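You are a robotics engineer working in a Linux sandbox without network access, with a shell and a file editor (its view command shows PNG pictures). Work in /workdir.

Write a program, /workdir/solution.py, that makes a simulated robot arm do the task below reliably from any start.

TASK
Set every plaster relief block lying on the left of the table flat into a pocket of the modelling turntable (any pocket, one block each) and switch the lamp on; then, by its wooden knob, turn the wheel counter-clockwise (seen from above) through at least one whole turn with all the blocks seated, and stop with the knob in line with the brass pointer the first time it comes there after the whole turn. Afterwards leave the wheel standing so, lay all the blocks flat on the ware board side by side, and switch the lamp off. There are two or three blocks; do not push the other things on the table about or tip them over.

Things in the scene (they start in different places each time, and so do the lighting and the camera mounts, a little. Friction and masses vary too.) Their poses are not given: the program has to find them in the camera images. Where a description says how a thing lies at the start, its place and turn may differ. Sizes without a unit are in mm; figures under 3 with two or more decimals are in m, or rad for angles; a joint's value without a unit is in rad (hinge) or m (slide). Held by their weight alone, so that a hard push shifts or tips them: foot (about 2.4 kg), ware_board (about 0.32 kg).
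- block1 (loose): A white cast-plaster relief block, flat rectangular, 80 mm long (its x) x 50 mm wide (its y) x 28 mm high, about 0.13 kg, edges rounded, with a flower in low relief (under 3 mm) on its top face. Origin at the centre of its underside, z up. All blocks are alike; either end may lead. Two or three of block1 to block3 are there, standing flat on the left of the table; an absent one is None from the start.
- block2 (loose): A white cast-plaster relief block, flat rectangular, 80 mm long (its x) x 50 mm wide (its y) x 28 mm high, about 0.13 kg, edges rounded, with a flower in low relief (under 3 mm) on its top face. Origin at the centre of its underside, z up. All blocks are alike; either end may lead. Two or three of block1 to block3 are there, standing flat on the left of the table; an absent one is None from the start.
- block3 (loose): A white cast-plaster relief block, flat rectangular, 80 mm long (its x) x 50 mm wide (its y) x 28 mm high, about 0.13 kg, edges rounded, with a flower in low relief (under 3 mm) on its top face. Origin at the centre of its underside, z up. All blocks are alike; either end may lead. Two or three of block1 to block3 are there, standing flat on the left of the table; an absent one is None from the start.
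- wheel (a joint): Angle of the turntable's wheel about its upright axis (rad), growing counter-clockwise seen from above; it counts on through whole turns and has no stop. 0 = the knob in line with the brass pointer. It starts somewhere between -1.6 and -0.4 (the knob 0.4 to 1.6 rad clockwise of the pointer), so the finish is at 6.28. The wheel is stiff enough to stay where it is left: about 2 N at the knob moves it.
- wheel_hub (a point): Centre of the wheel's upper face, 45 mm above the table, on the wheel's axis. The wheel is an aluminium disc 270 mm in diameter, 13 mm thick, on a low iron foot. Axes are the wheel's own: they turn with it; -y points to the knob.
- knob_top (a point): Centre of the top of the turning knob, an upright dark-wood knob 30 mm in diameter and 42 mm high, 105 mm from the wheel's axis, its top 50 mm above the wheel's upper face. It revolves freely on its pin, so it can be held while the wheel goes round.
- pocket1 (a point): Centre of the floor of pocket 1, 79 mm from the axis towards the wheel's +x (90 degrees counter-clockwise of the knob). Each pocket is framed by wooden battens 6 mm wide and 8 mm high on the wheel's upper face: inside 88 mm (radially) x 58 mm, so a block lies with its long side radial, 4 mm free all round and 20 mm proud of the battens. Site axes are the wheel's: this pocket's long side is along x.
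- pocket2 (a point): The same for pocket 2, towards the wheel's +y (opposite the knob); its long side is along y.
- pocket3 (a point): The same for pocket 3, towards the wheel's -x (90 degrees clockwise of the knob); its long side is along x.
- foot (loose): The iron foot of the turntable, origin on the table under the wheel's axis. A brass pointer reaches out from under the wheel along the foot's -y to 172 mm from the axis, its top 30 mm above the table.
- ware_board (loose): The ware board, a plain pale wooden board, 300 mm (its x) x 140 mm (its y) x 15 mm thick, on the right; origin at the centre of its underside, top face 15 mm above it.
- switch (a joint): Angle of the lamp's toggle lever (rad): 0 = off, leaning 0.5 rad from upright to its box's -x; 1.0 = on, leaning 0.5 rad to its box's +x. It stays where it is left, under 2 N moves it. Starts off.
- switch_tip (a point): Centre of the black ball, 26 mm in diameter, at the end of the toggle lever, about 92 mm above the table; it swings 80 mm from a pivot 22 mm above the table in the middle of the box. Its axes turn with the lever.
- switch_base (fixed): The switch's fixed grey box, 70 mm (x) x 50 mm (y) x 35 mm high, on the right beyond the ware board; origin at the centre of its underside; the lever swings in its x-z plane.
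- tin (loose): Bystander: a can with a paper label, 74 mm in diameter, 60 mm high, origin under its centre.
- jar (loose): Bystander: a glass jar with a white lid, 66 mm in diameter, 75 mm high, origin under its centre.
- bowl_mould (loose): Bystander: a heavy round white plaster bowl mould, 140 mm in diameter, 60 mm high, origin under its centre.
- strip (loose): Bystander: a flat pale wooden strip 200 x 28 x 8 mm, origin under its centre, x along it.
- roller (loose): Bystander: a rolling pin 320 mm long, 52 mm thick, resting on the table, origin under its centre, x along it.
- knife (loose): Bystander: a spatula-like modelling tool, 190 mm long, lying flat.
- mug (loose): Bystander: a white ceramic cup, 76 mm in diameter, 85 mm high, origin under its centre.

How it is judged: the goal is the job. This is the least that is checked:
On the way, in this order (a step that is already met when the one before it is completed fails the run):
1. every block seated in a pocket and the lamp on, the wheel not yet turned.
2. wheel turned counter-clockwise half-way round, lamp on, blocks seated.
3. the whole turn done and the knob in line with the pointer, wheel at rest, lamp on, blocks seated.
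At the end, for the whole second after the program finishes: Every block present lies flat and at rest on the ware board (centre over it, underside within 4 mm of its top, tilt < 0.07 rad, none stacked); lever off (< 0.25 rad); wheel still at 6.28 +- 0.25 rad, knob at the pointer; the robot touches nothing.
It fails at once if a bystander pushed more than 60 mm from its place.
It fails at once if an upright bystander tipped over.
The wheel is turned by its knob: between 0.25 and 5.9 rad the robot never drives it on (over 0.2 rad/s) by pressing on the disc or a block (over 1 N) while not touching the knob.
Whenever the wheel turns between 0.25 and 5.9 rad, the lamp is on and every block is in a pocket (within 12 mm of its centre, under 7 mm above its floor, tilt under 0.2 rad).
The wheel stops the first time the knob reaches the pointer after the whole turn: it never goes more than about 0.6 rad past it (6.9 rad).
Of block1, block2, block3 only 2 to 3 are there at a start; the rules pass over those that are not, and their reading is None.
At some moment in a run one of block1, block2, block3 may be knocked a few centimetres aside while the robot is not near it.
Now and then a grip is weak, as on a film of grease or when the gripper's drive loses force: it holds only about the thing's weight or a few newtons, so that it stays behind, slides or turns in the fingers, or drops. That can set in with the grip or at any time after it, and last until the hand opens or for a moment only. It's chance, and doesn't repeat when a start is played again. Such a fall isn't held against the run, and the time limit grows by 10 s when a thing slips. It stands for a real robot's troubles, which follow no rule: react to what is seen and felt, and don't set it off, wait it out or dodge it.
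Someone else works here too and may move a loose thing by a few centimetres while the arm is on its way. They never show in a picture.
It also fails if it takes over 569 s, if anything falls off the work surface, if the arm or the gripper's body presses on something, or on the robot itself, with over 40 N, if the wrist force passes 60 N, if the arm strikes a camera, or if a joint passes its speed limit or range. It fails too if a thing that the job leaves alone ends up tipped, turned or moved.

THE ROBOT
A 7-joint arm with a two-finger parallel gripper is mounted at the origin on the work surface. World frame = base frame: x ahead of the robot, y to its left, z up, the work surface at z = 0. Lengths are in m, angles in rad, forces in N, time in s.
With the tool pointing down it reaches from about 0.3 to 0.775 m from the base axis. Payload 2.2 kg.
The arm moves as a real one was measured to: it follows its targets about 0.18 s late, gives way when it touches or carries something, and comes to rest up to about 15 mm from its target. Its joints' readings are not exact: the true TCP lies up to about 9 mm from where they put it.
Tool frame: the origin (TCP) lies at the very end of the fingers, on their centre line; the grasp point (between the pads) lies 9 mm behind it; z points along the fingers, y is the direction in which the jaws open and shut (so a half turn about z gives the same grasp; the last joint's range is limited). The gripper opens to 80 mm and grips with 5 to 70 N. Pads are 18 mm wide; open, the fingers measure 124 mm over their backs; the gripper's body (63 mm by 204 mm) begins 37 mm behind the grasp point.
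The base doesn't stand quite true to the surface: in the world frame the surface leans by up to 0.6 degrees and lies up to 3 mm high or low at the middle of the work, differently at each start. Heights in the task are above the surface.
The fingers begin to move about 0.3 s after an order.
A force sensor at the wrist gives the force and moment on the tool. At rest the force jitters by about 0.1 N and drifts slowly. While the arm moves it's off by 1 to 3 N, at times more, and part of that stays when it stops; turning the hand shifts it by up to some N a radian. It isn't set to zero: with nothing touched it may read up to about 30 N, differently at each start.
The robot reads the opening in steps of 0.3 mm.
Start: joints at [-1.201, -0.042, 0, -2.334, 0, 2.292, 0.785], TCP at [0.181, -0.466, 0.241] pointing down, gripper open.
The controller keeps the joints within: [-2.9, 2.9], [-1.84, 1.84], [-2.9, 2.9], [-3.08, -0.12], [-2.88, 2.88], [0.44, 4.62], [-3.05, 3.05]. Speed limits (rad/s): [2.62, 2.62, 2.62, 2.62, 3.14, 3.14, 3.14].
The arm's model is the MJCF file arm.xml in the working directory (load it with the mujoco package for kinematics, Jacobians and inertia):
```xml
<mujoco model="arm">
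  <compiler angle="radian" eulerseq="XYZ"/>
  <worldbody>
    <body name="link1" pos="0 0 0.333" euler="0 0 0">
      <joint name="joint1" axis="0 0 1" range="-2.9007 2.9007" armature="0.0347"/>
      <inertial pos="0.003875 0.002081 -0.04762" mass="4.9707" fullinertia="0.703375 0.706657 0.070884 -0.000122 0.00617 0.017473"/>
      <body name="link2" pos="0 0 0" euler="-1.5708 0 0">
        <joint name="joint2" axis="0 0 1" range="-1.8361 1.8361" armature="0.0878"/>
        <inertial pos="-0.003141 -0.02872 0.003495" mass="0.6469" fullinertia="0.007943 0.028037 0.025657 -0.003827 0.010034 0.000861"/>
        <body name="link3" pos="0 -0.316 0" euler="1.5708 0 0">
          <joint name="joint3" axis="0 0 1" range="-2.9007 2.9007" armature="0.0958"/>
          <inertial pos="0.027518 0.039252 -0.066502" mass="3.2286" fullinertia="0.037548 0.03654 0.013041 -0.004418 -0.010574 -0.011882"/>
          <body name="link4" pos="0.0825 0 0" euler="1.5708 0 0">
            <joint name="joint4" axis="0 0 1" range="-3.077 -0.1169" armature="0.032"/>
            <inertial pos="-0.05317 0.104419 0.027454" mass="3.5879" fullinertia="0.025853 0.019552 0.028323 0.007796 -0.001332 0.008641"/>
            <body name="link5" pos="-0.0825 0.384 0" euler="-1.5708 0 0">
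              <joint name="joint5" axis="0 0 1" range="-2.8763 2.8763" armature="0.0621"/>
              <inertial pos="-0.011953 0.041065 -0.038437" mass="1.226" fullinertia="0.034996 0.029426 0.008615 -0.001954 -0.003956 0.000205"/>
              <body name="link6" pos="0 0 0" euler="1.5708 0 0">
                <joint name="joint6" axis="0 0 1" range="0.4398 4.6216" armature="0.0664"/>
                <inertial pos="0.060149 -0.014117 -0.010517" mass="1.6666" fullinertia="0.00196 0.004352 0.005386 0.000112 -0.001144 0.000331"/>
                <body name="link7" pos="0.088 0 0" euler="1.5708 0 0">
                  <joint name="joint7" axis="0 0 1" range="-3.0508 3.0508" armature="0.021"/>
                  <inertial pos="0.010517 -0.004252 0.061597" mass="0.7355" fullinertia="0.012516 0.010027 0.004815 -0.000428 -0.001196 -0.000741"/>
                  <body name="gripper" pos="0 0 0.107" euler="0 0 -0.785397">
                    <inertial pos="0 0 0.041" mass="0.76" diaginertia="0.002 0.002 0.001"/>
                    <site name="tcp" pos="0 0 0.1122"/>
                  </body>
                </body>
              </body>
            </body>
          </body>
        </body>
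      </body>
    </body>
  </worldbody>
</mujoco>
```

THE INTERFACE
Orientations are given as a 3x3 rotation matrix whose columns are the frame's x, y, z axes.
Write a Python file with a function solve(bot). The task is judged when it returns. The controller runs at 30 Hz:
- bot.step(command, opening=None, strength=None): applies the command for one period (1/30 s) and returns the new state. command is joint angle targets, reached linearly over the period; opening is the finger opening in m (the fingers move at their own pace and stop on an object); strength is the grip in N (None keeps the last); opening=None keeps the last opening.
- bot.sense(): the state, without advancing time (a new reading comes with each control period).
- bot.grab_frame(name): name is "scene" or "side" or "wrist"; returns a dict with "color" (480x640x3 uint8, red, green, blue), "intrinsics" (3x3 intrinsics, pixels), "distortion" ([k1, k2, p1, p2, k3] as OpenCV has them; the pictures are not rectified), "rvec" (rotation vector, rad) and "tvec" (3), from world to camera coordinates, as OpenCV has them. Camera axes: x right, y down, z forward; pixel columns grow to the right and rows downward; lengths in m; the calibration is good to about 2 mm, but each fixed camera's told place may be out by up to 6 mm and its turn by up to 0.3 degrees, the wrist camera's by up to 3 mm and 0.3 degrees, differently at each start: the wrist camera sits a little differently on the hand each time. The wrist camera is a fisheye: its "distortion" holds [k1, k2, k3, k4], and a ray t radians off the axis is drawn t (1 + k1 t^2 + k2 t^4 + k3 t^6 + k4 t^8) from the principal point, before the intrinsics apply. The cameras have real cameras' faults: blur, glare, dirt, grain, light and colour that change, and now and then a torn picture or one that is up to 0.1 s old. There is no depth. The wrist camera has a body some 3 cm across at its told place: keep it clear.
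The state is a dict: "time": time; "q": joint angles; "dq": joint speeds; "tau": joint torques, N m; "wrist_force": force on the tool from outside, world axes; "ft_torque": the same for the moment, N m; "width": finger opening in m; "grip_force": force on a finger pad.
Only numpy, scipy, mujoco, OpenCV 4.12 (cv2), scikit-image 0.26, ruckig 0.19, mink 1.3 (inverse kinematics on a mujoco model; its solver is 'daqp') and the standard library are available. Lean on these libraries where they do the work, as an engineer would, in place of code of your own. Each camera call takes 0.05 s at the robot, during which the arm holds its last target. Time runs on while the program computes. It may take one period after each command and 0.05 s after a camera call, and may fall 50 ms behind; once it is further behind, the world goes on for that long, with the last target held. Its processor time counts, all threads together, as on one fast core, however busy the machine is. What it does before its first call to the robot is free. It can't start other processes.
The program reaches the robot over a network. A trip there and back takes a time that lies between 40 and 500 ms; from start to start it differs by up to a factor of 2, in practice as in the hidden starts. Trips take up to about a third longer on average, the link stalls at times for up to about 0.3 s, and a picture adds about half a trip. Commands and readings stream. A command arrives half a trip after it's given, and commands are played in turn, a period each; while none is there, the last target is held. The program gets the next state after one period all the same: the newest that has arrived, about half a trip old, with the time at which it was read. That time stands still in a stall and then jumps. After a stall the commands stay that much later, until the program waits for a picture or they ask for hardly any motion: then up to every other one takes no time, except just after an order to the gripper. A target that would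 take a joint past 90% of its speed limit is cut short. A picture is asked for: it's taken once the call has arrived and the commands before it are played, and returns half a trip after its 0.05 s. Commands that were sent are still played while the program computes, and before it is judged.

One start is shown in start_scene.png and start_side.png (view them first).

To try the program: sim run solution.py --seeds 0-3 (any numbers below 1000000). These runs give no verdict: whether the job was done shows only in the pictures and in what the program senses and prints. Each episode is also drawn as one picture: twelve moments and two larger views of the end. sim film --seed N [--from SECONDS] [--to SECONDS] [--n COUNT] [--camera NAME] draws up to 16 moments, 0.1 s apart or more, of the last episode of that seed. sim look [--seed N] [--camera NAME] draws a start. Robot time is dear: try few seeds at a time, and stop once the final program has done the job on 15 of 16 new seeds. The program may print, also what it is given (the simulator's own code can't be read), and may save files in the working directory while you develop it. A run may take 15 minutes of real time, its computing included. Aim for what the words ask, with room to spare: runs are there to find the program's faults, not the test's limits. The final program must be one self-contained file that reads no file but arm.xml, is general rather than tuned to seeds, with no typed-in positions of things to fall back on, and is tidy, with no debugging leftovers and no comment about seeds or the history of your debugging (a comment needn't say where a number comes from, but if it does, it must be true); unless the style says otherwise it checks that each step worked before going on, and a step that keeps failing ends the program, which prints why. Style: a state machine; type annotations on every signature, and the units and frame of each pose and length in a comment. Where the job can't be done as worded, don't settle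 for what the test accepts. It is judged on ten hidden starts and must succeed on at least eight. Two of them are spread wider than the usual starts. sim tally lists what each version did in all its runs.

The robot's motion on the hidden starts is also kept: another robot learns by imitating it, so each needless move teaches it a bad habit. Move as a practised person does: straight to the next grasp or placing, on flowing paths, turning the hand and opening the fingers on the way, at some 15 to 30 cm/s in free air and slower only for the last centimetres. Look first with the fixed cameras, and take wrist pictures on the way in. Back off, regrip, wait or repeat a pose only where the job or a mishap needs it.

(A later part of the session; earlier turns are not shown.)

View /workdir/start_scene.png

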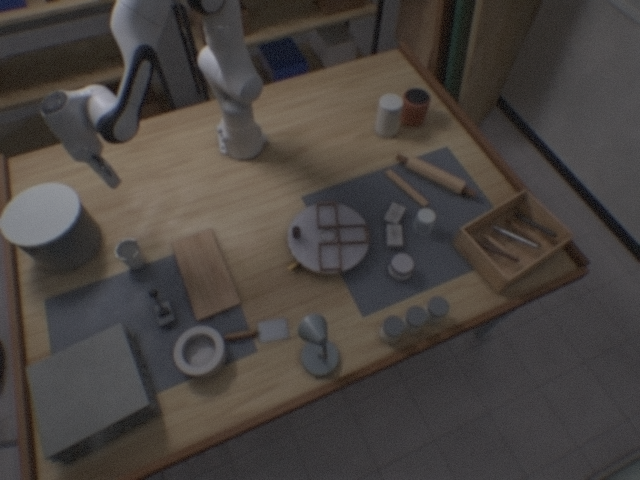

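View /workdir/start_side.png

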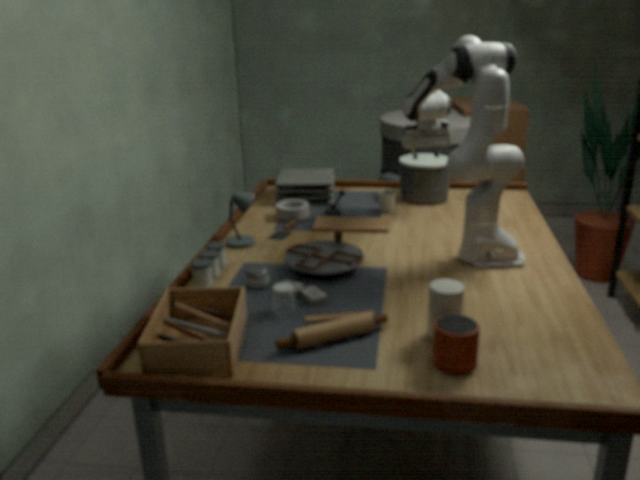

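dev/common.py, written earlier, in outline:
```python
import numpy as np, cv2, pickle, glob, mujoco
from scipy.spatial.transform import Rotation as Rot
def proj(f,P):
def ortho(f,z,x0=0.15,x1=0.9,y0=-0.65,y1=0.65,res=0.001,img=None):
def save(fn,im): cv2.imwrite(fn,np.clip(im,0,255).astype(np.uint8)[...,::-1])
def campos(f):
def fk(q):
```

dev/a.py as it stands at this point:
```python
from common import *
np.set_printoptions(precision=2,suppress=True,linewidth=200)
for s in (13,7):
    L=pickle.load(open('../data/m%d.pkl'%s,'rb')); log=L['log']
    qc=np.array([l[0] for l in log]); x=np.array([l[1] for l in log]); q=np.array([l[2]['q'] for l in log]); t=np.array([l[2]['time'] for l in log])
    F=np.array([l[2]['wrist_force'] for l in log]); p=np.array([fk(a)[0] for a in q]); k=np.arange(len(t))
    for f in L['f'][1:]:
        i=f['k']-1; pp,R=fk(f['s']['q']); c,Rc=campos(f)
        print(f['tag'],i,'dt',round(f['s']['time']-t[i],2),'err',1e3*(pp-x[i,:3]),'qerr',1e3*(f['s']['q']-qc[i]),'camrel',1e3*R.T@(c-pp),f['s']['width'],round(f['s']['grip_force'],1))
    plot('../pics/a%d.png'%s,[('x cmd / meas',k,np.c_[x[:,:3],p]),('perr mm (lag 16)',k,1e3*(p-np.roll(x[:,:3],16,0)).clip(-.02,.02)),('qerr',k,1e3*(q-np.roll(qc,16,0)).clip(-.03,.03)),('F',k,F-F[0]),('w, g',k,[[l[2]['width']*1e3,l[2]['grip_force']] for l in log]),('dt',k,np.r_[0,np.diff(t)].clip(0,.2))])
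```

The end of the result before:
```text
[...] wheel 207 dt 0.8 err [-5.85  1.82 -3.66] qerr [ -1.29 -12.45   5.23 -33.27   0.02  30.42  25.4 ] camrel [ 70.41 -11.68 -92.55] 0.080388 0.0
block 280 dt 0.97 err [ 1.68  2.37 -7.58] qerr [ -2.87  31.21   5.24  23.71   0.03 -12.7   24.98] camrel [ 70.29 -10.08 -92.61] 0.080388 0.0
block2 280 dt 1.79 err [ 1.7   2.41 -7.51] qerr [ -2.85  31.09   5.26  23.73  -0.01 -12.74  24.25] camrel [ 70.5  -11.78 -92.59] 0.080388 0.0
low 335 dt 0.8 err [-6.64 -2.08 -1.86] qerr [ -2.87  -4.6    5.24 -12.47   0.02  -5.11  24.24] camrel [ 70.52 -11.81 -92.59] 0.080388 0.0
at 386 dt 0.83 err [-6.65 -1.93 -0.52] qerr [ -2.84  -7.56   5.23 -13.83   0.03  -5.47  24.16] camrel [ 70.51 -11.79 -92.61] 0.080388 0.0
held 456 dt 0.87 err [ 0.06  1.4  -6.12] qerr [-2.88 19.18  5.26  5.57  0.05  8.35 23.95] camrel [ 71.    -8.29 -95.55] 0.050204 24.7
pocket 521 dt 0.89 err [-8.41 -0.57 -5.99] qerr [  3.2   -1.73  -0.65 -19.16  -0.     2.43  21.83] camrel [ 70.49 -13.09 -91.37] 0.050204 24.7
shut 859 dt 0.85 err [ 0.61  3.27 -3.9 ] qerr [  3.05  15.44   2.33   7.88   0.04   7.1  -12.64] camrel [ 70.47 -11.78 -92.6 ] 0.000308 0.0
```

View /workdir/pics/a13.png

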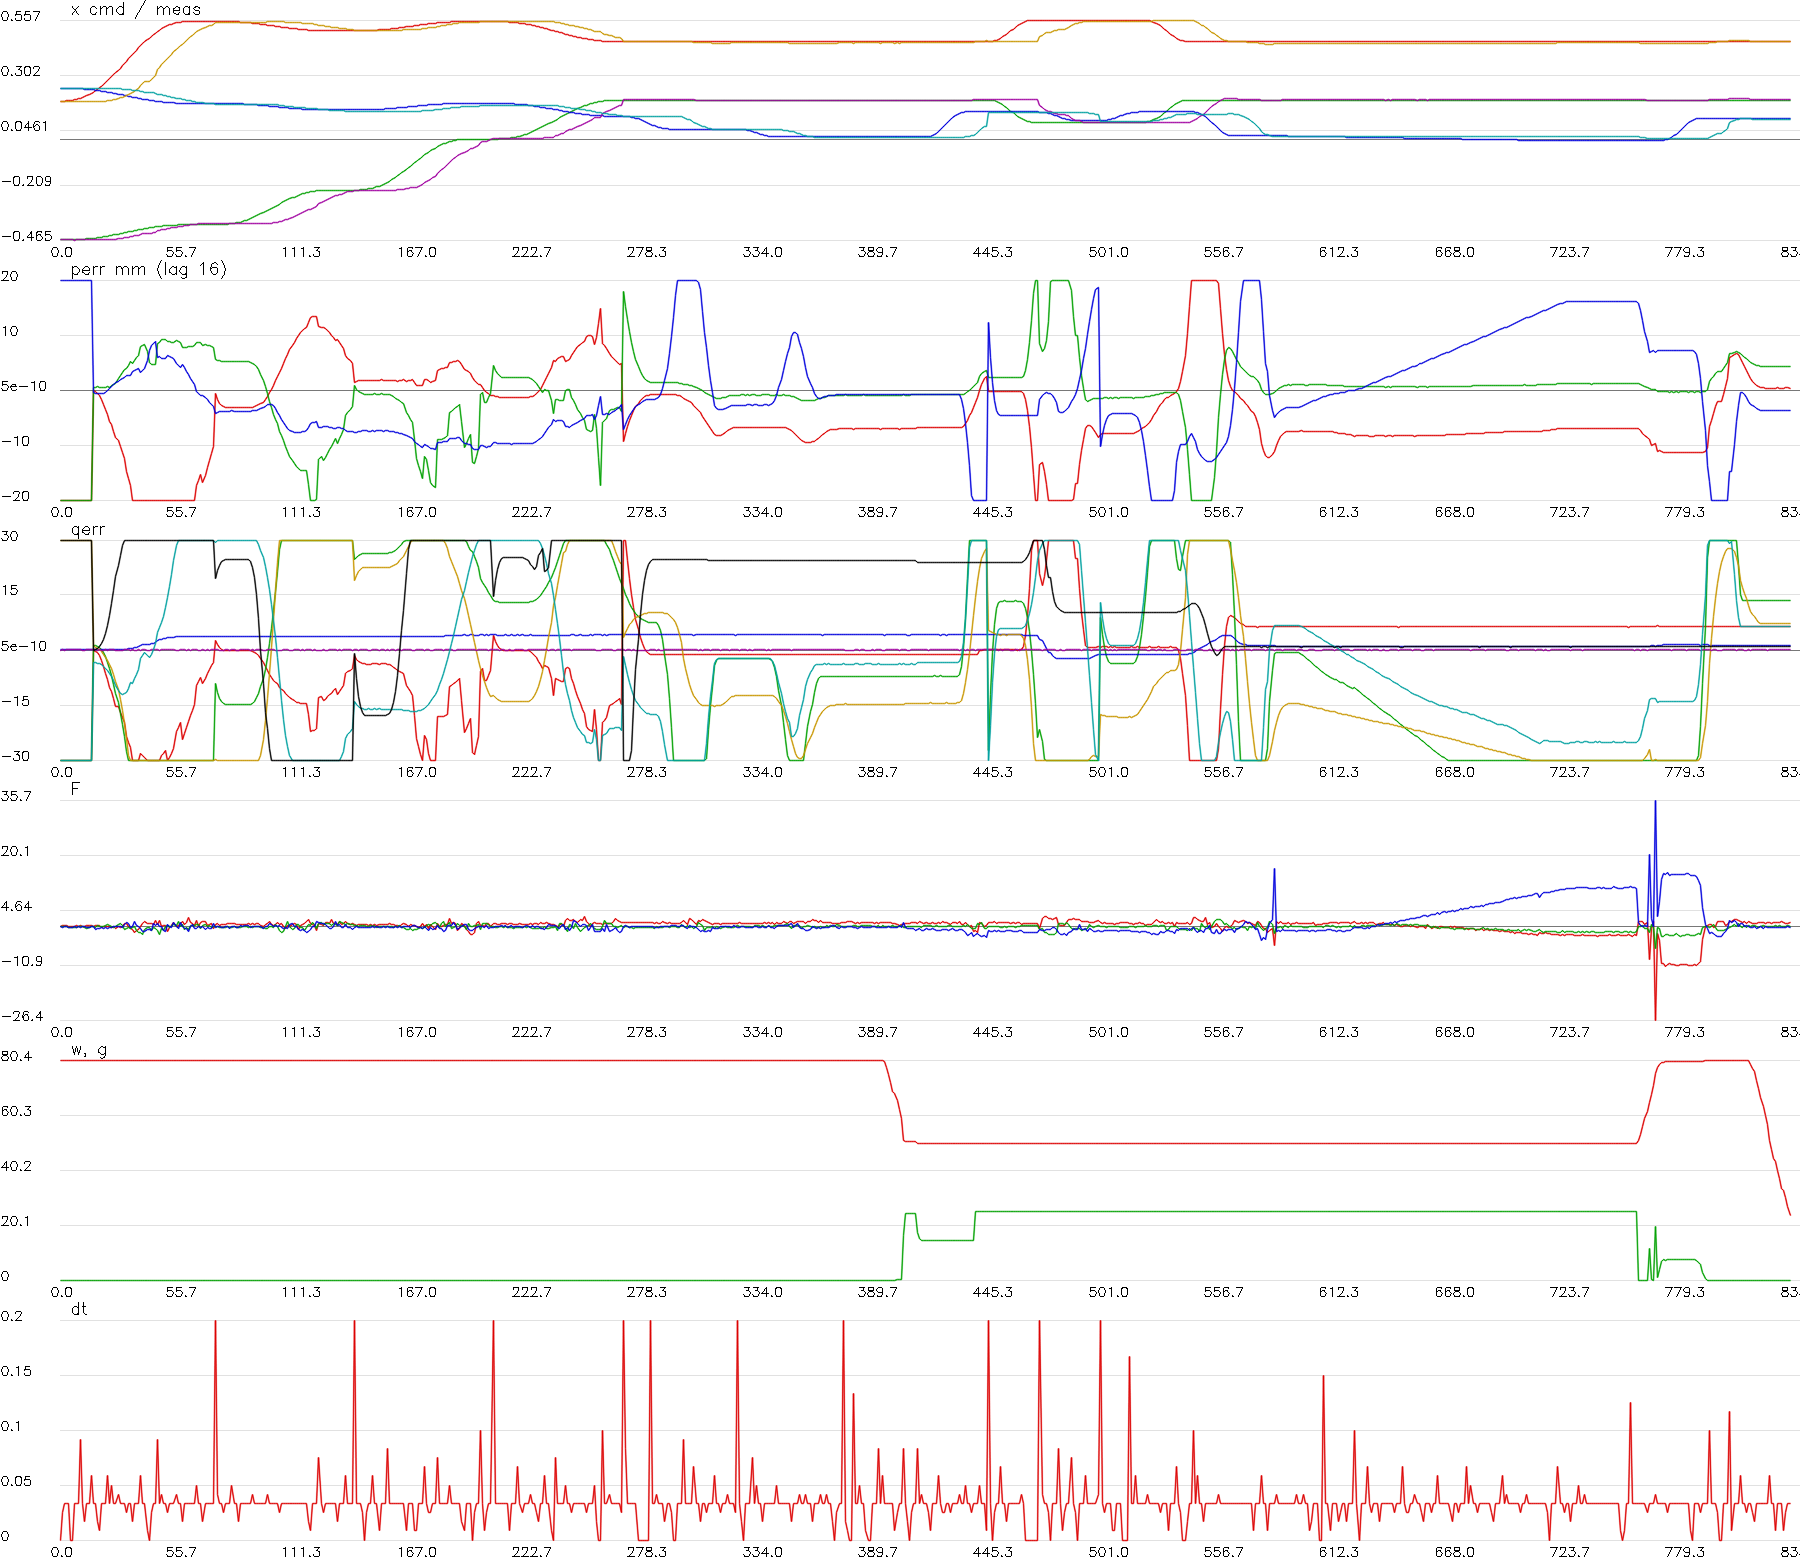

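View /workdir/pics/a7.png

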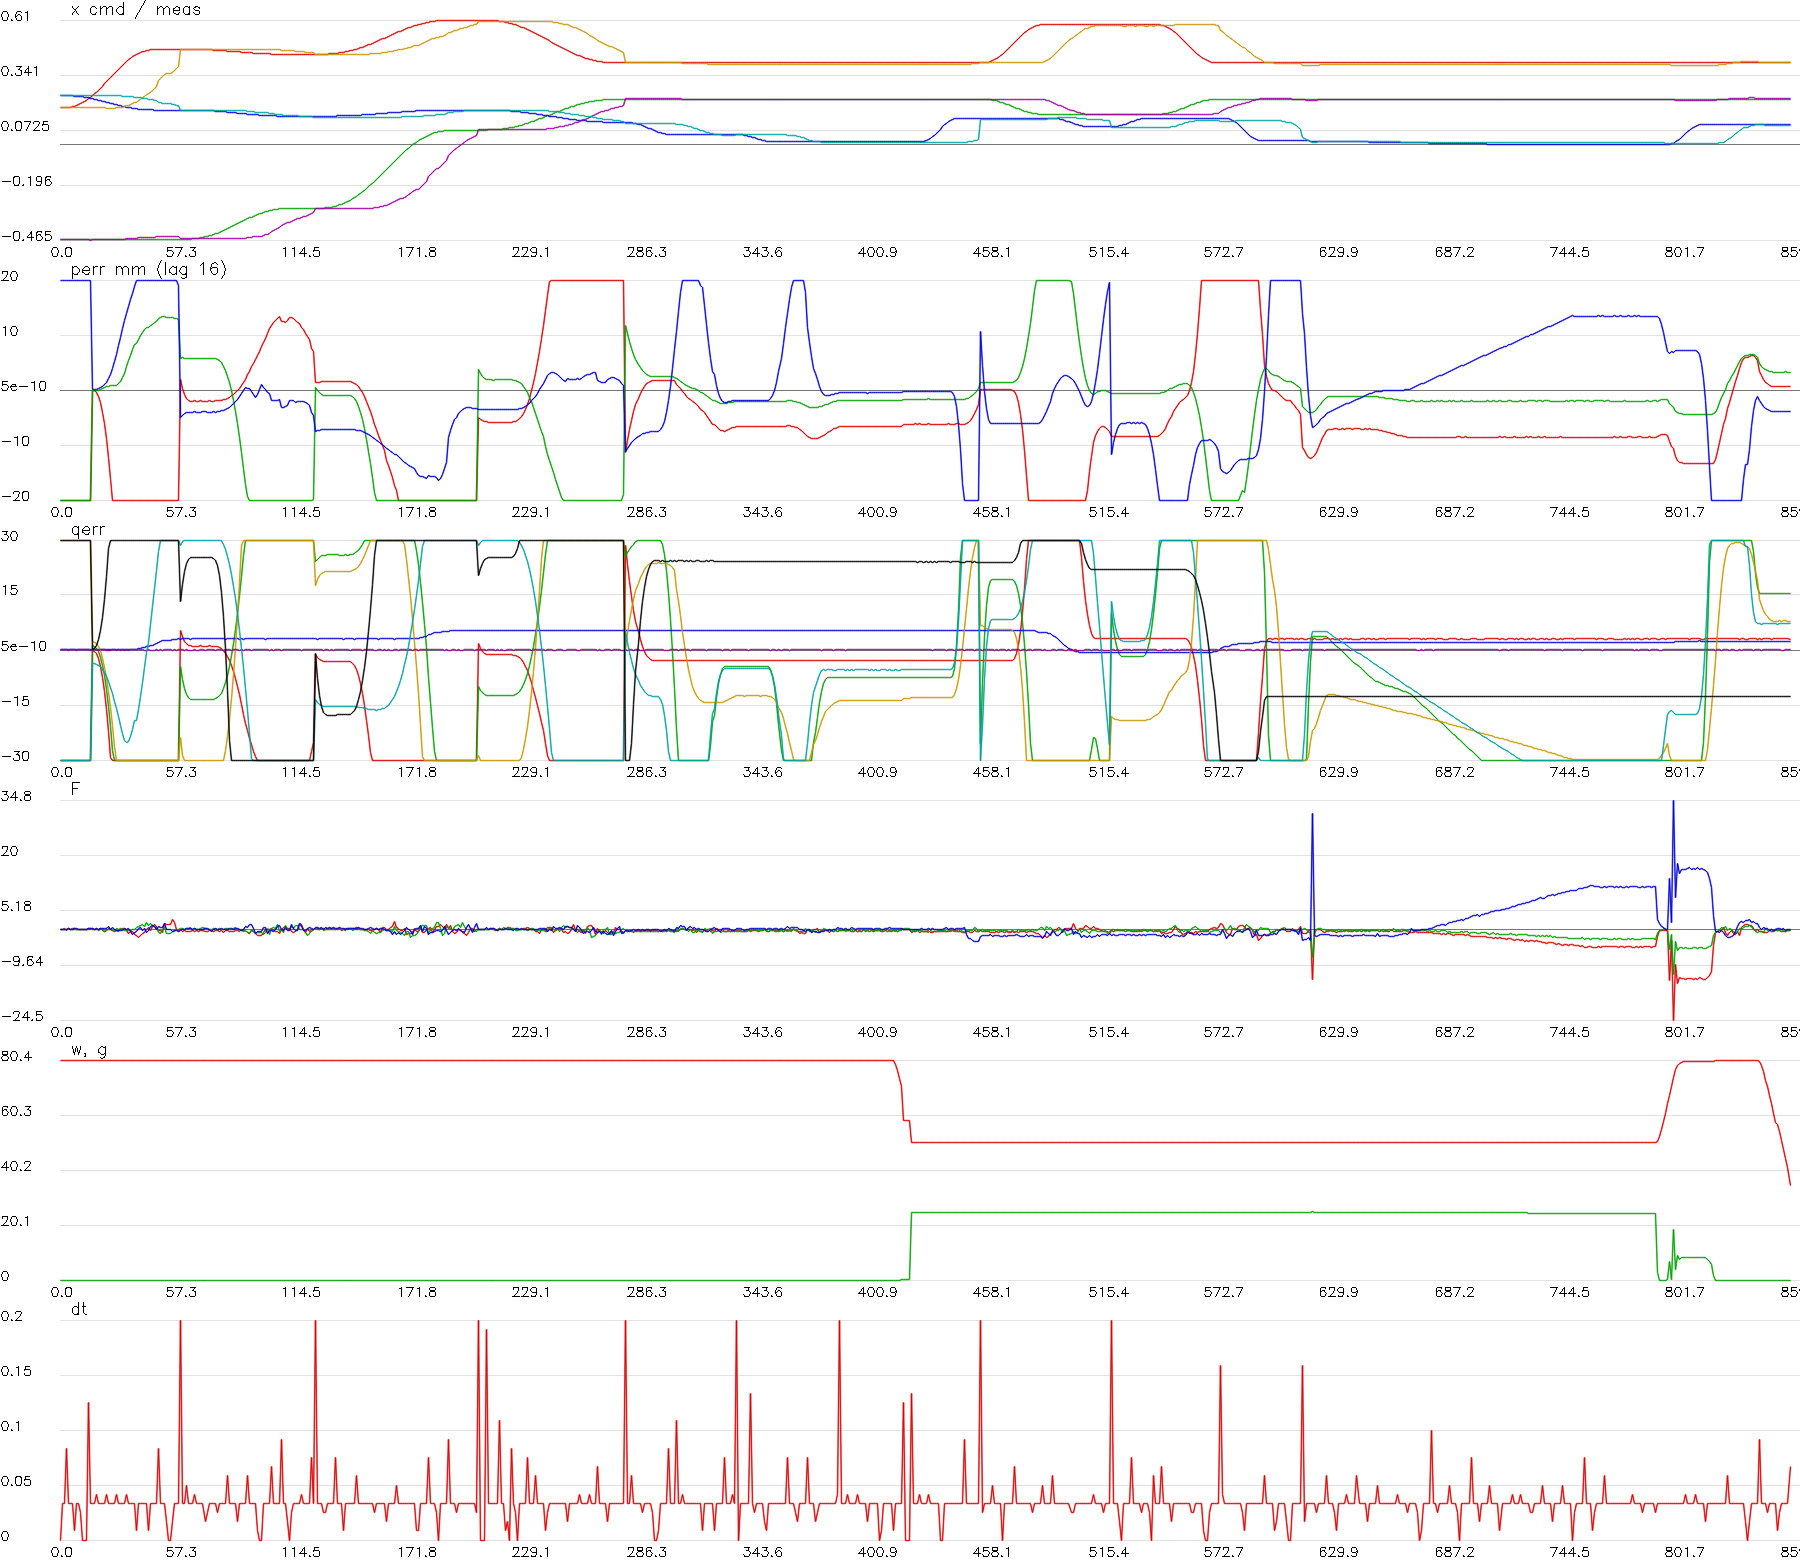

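```bash
cd /workdir/dev; cat > a.py <<'E'
from common import *
np.set_printoptions(precision=2,suppress=True,linewidth=200)
def jac(q):
    d.qpos[:]=q; d.qvel[:]=0; mujoco.mj_forward(m,d); J=np.zeros((6,7)); mujoco.mj_jacSite(m,d,J[:3],J[3:],0); return J,d.qfrc_bias.copy()
for s in (13,7):
    L=pickle.load(open('../data/m%d.pkl'%s,'rb')); log=L['log']
    qc=np.array([l[0] for l in log]); q=np.array([l[2]['q'] for l in log]); t=np.array([l[2]['time'] for l in log]); tau=np.array([l[2]['tau'] for l in log]); dq=np.array([l[2]['dq'] for l in log])
    g=np.array([jac(a)[1] for a in q]); k=np.arange(len(t))
    for f in L['f'][1:]:
        i=f['k']-1; J,G=jac(f['s']['q']); e=qc[i]-f['s']['q']
        Jf=J.copy(); p,R=fk(f['s']['q']); r=-R[:,2]*0.1122; Jf[:3]+=np.cross(J[3:].T,r).T
        print('%8s'%f['tag'],'tau-g',f['s']['tau']-G,'Ke',(np.diag([40,30,50,25,35,25,10])+Jf.T@np.diag([400]*3+[15]*3)@Jf)@e,'Ke750',(np.diag([40,30,50,25,35,25,10])+Jf.T@np.diag([750]*3+[15]*3)@Jf)@e)
    plot('../pics/a%d.png'%s,[('tau-g, dq*5 j%d'%(j+1),t,np.c_[(tau-g)[:,j].clip(-4,4),dq[:,j]*5]) for j in (0,1,2,3,5,6)])
E
python a.py
```

View /workdir/pics/a13.png

```text
  switch tau-g [-0.19 -0.47 -0.36  2.19 -0.26 -0.57 -0.51] Ke [-0.25 -0.6  -0.44  2.25 -0.25 -0.51 -0.58] Ke750 [-0.76 -1.63 -0.9   3.5  -0.27 -0.14 -0.58]
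 switch2 tau-g [-0.18 -0.48 -0.38  2.22 -0.28 -0.57 -0.51] Ke [-0.25 -0.59 -0.44  2.25 -0.25 -0.51 -0.57] Ke750 [-0.76 -1.62 -0.9   3.49 -0.27 -0.14 -0.57]
   board tau-g [-0.09 -2.48 -0.39  0.25  0.21  0.73  0.51] Ke [-0.1  -2.64 -0.42  0.3   0.19  0.78  0.44] Ke750 [-0.08 -4.   -0.41  0.8   0.19  0.85  0.44]
   wheel tau-g [-0.2  -2.29 -0.41  2.02 -0.27 -0.58 -0.51] Ke [-0.15 -2.47 -0.37  2.1  -0.26 -0.49 -0.58] Ke750 [-0.57 -4.38 -0.79  3.71 -0.26 -0.11 -0.58]
   block tau-g [-0.08 -0.61 -0.32 -0.07 -0.31  0.65 -0.5 ] Ke [ 0.12 -0.72 -0.16 -0.02 -0.31  0.66 -0.63] Ke750 [-0.14 -0.96 -0.42 -0.   -0.3   0.66 -0.63]
  block2 tau-g [-0.07 -0.59 -0.33 -0.07 -0.3   0.62 -0.51] Ke [ 0.08 -0.72 -0.19 -0.02 -0.28  0.66 -0.57] Ke750 [-0.18 -0.96 -0.46 -0.   -0.26  0.66 -0.57]
     low tau-g [-0.08 -0.88 -0.33  1.69 -0.31  0.52 -0.5 ] Ke [ 0.07 -1.02 -0.23  1.75 -0.29  0.57 -0.57] Ke750 [-0.19 -1.81 -0.51  2.84 -0.26  0.85 -0.57]
      at tau-g [-0.11 -0.49 -0.36  1.6  -0.31  0.48 -0.52] Ke [ 0.07 -0.59 -0.25  1.65 -0.29  0.54 -0.57] Ke750 [-0.2  -1.14 -0.54  2.63 -0.26  0.78 -0.57]
    held tau-g [-0.26 -1.27 -0.47  0.56 -0.25  0.04 -0.48] Ke [-0.14 -1.29 -0.37  0.4  -0.24  0.01 -0.53] Ke750 [-0.52 -2.03 -0.75  0.81 -0.23  0.11 -0.53]
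  pocket tau-g [ 0.04 -1.24  0.18  2.16 -0.17  0.55 -0.2 ] Ke [ 0.18 -1.48  0.26  2.4  -0.13  0.63 -0.26] Ke750 [ 0.23 -2.68  0.31  3.9  -0.13  1.03 -0.26]
    shut tau-g [-1.26 -0.92 -1.05 -0.06  0.11 -0.14  0.14] Ke [-1.13 -1.05 -0.96  0.    0.14 -0.11  0.09] Ke750 [-1.81 -1.61 -1.65  0.16  0.17 -0.07  0.09]
  switch tau-g [-0.75 -0.53 -0.69  2.11 -0.26 -0.55 -0.49] Ke [-0.38 -0.63 -0.48  2.23 -0.26 -0.51 -0.58] Ke750 [-0.95 -1.66 -1.02  3.51 -0.27 -0.14 -0.58]
 switch2 tau-g [-0.76 -0.58 -0.72  2.14 -0.28 -0.56 -0.51] Ke [-0.38 -0.64 -0.49  2.23 -0.25 -0.5  -0.57] Ke750 [-0.96 -1.67 -1.02  3.52 -0.27 -0.13 -0.57]
   board tau-g [-0.47 -2.42 -0.62  0.15  0.22  0.69  0.51] Ke [-0.13 -2.53 -0.4   0.29  0.2   0.76  0.44] Ke750 [-0.12 -3.8  -0.39  0.75  0.2   0.83  0.44]
   wheel tau-g [-0.47 -0.53 -0.67  1.93 -0.25 -0.58 -0.48] Ke [-0.18 -0.51 -0.51  2.16 -0.27 -0.49 -0.58] Ke750 [-0.67 -1.41 -0.98  3.45 -0.27 -0.12 -0.58]
   block tau-g [ 0.09 -2.45 -0.28 -0.36 -0.3   0.63 -0.49] Ke [ 0.24 -2.44 -0.15 -0.07 -0.3   0.68 -0.59] Ke750 [ 0.05 -3.49 -0.34  0.12 -0.28  0.73 -0.59]
  block2 tau-g [ 0.1  -2.48 -0.29 -0.36 -0.3   0.63 -0.52] Ke [ 0.22 -2.42 -0.17 -0.09 -0.28  0.67 -0.57] Ke750 [ 0.03 -3.46 -0.37  0.09 -0.27  0.72 -0.57]
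     low tau-g [ 0.05 -0.78 -0.33  1.38 -0.34  0.57 -0.5 ] Ke [ 0.22 -0.76 -0.19  1.68 -0.3   0.62 -0.57] Ke750 [ 0.03 -1.38 -0.4   2.71 -0.28  0.88 -0.57]
      at tau-g [ 0.04 -0.45 -0.36  1.28 -0.3   0.51 -0.51] Ke [ 0.21 -0.5  -0.23  1.59 -0.3   0.57 -0.57] Ke750 [-0.   -0.98 -0.46  2.52 -0.27  0.79 -0.57]
    held tau-g [ 0.11 -1.8  -0.25  0.33 -0.3  -0.04 -0.5 ] Ke [ 0.23 -1.73 -0.15  0.58 -0.28  0.03 -0.56] Ke750 [ 0.05 -2.68 -0.34  1.15 -0.27  0.17 -0.56]
  pocket tau-g [-0.48 -1.99 -0.25  2.39 -0.26  0.65 -0.44] Ke [-0.21 -1.97 -0.08  2.59 -0.22  0.66 -0.51] Ke750 [-0.53 -3.54 -0.39  4.25 -0.22  1.09 -0.51]
    shut tau-g [-0.98 -1.12 -0.97 -0.33  0.23 -0.17  0.46] Ke [-0.85 -1.08 -0.86 -0.05  0.28 -0.12  0.4 ] Ke750 [-1.26 -1.62 -1.28  0.08  0.31 -0.08  0.4 ]
```

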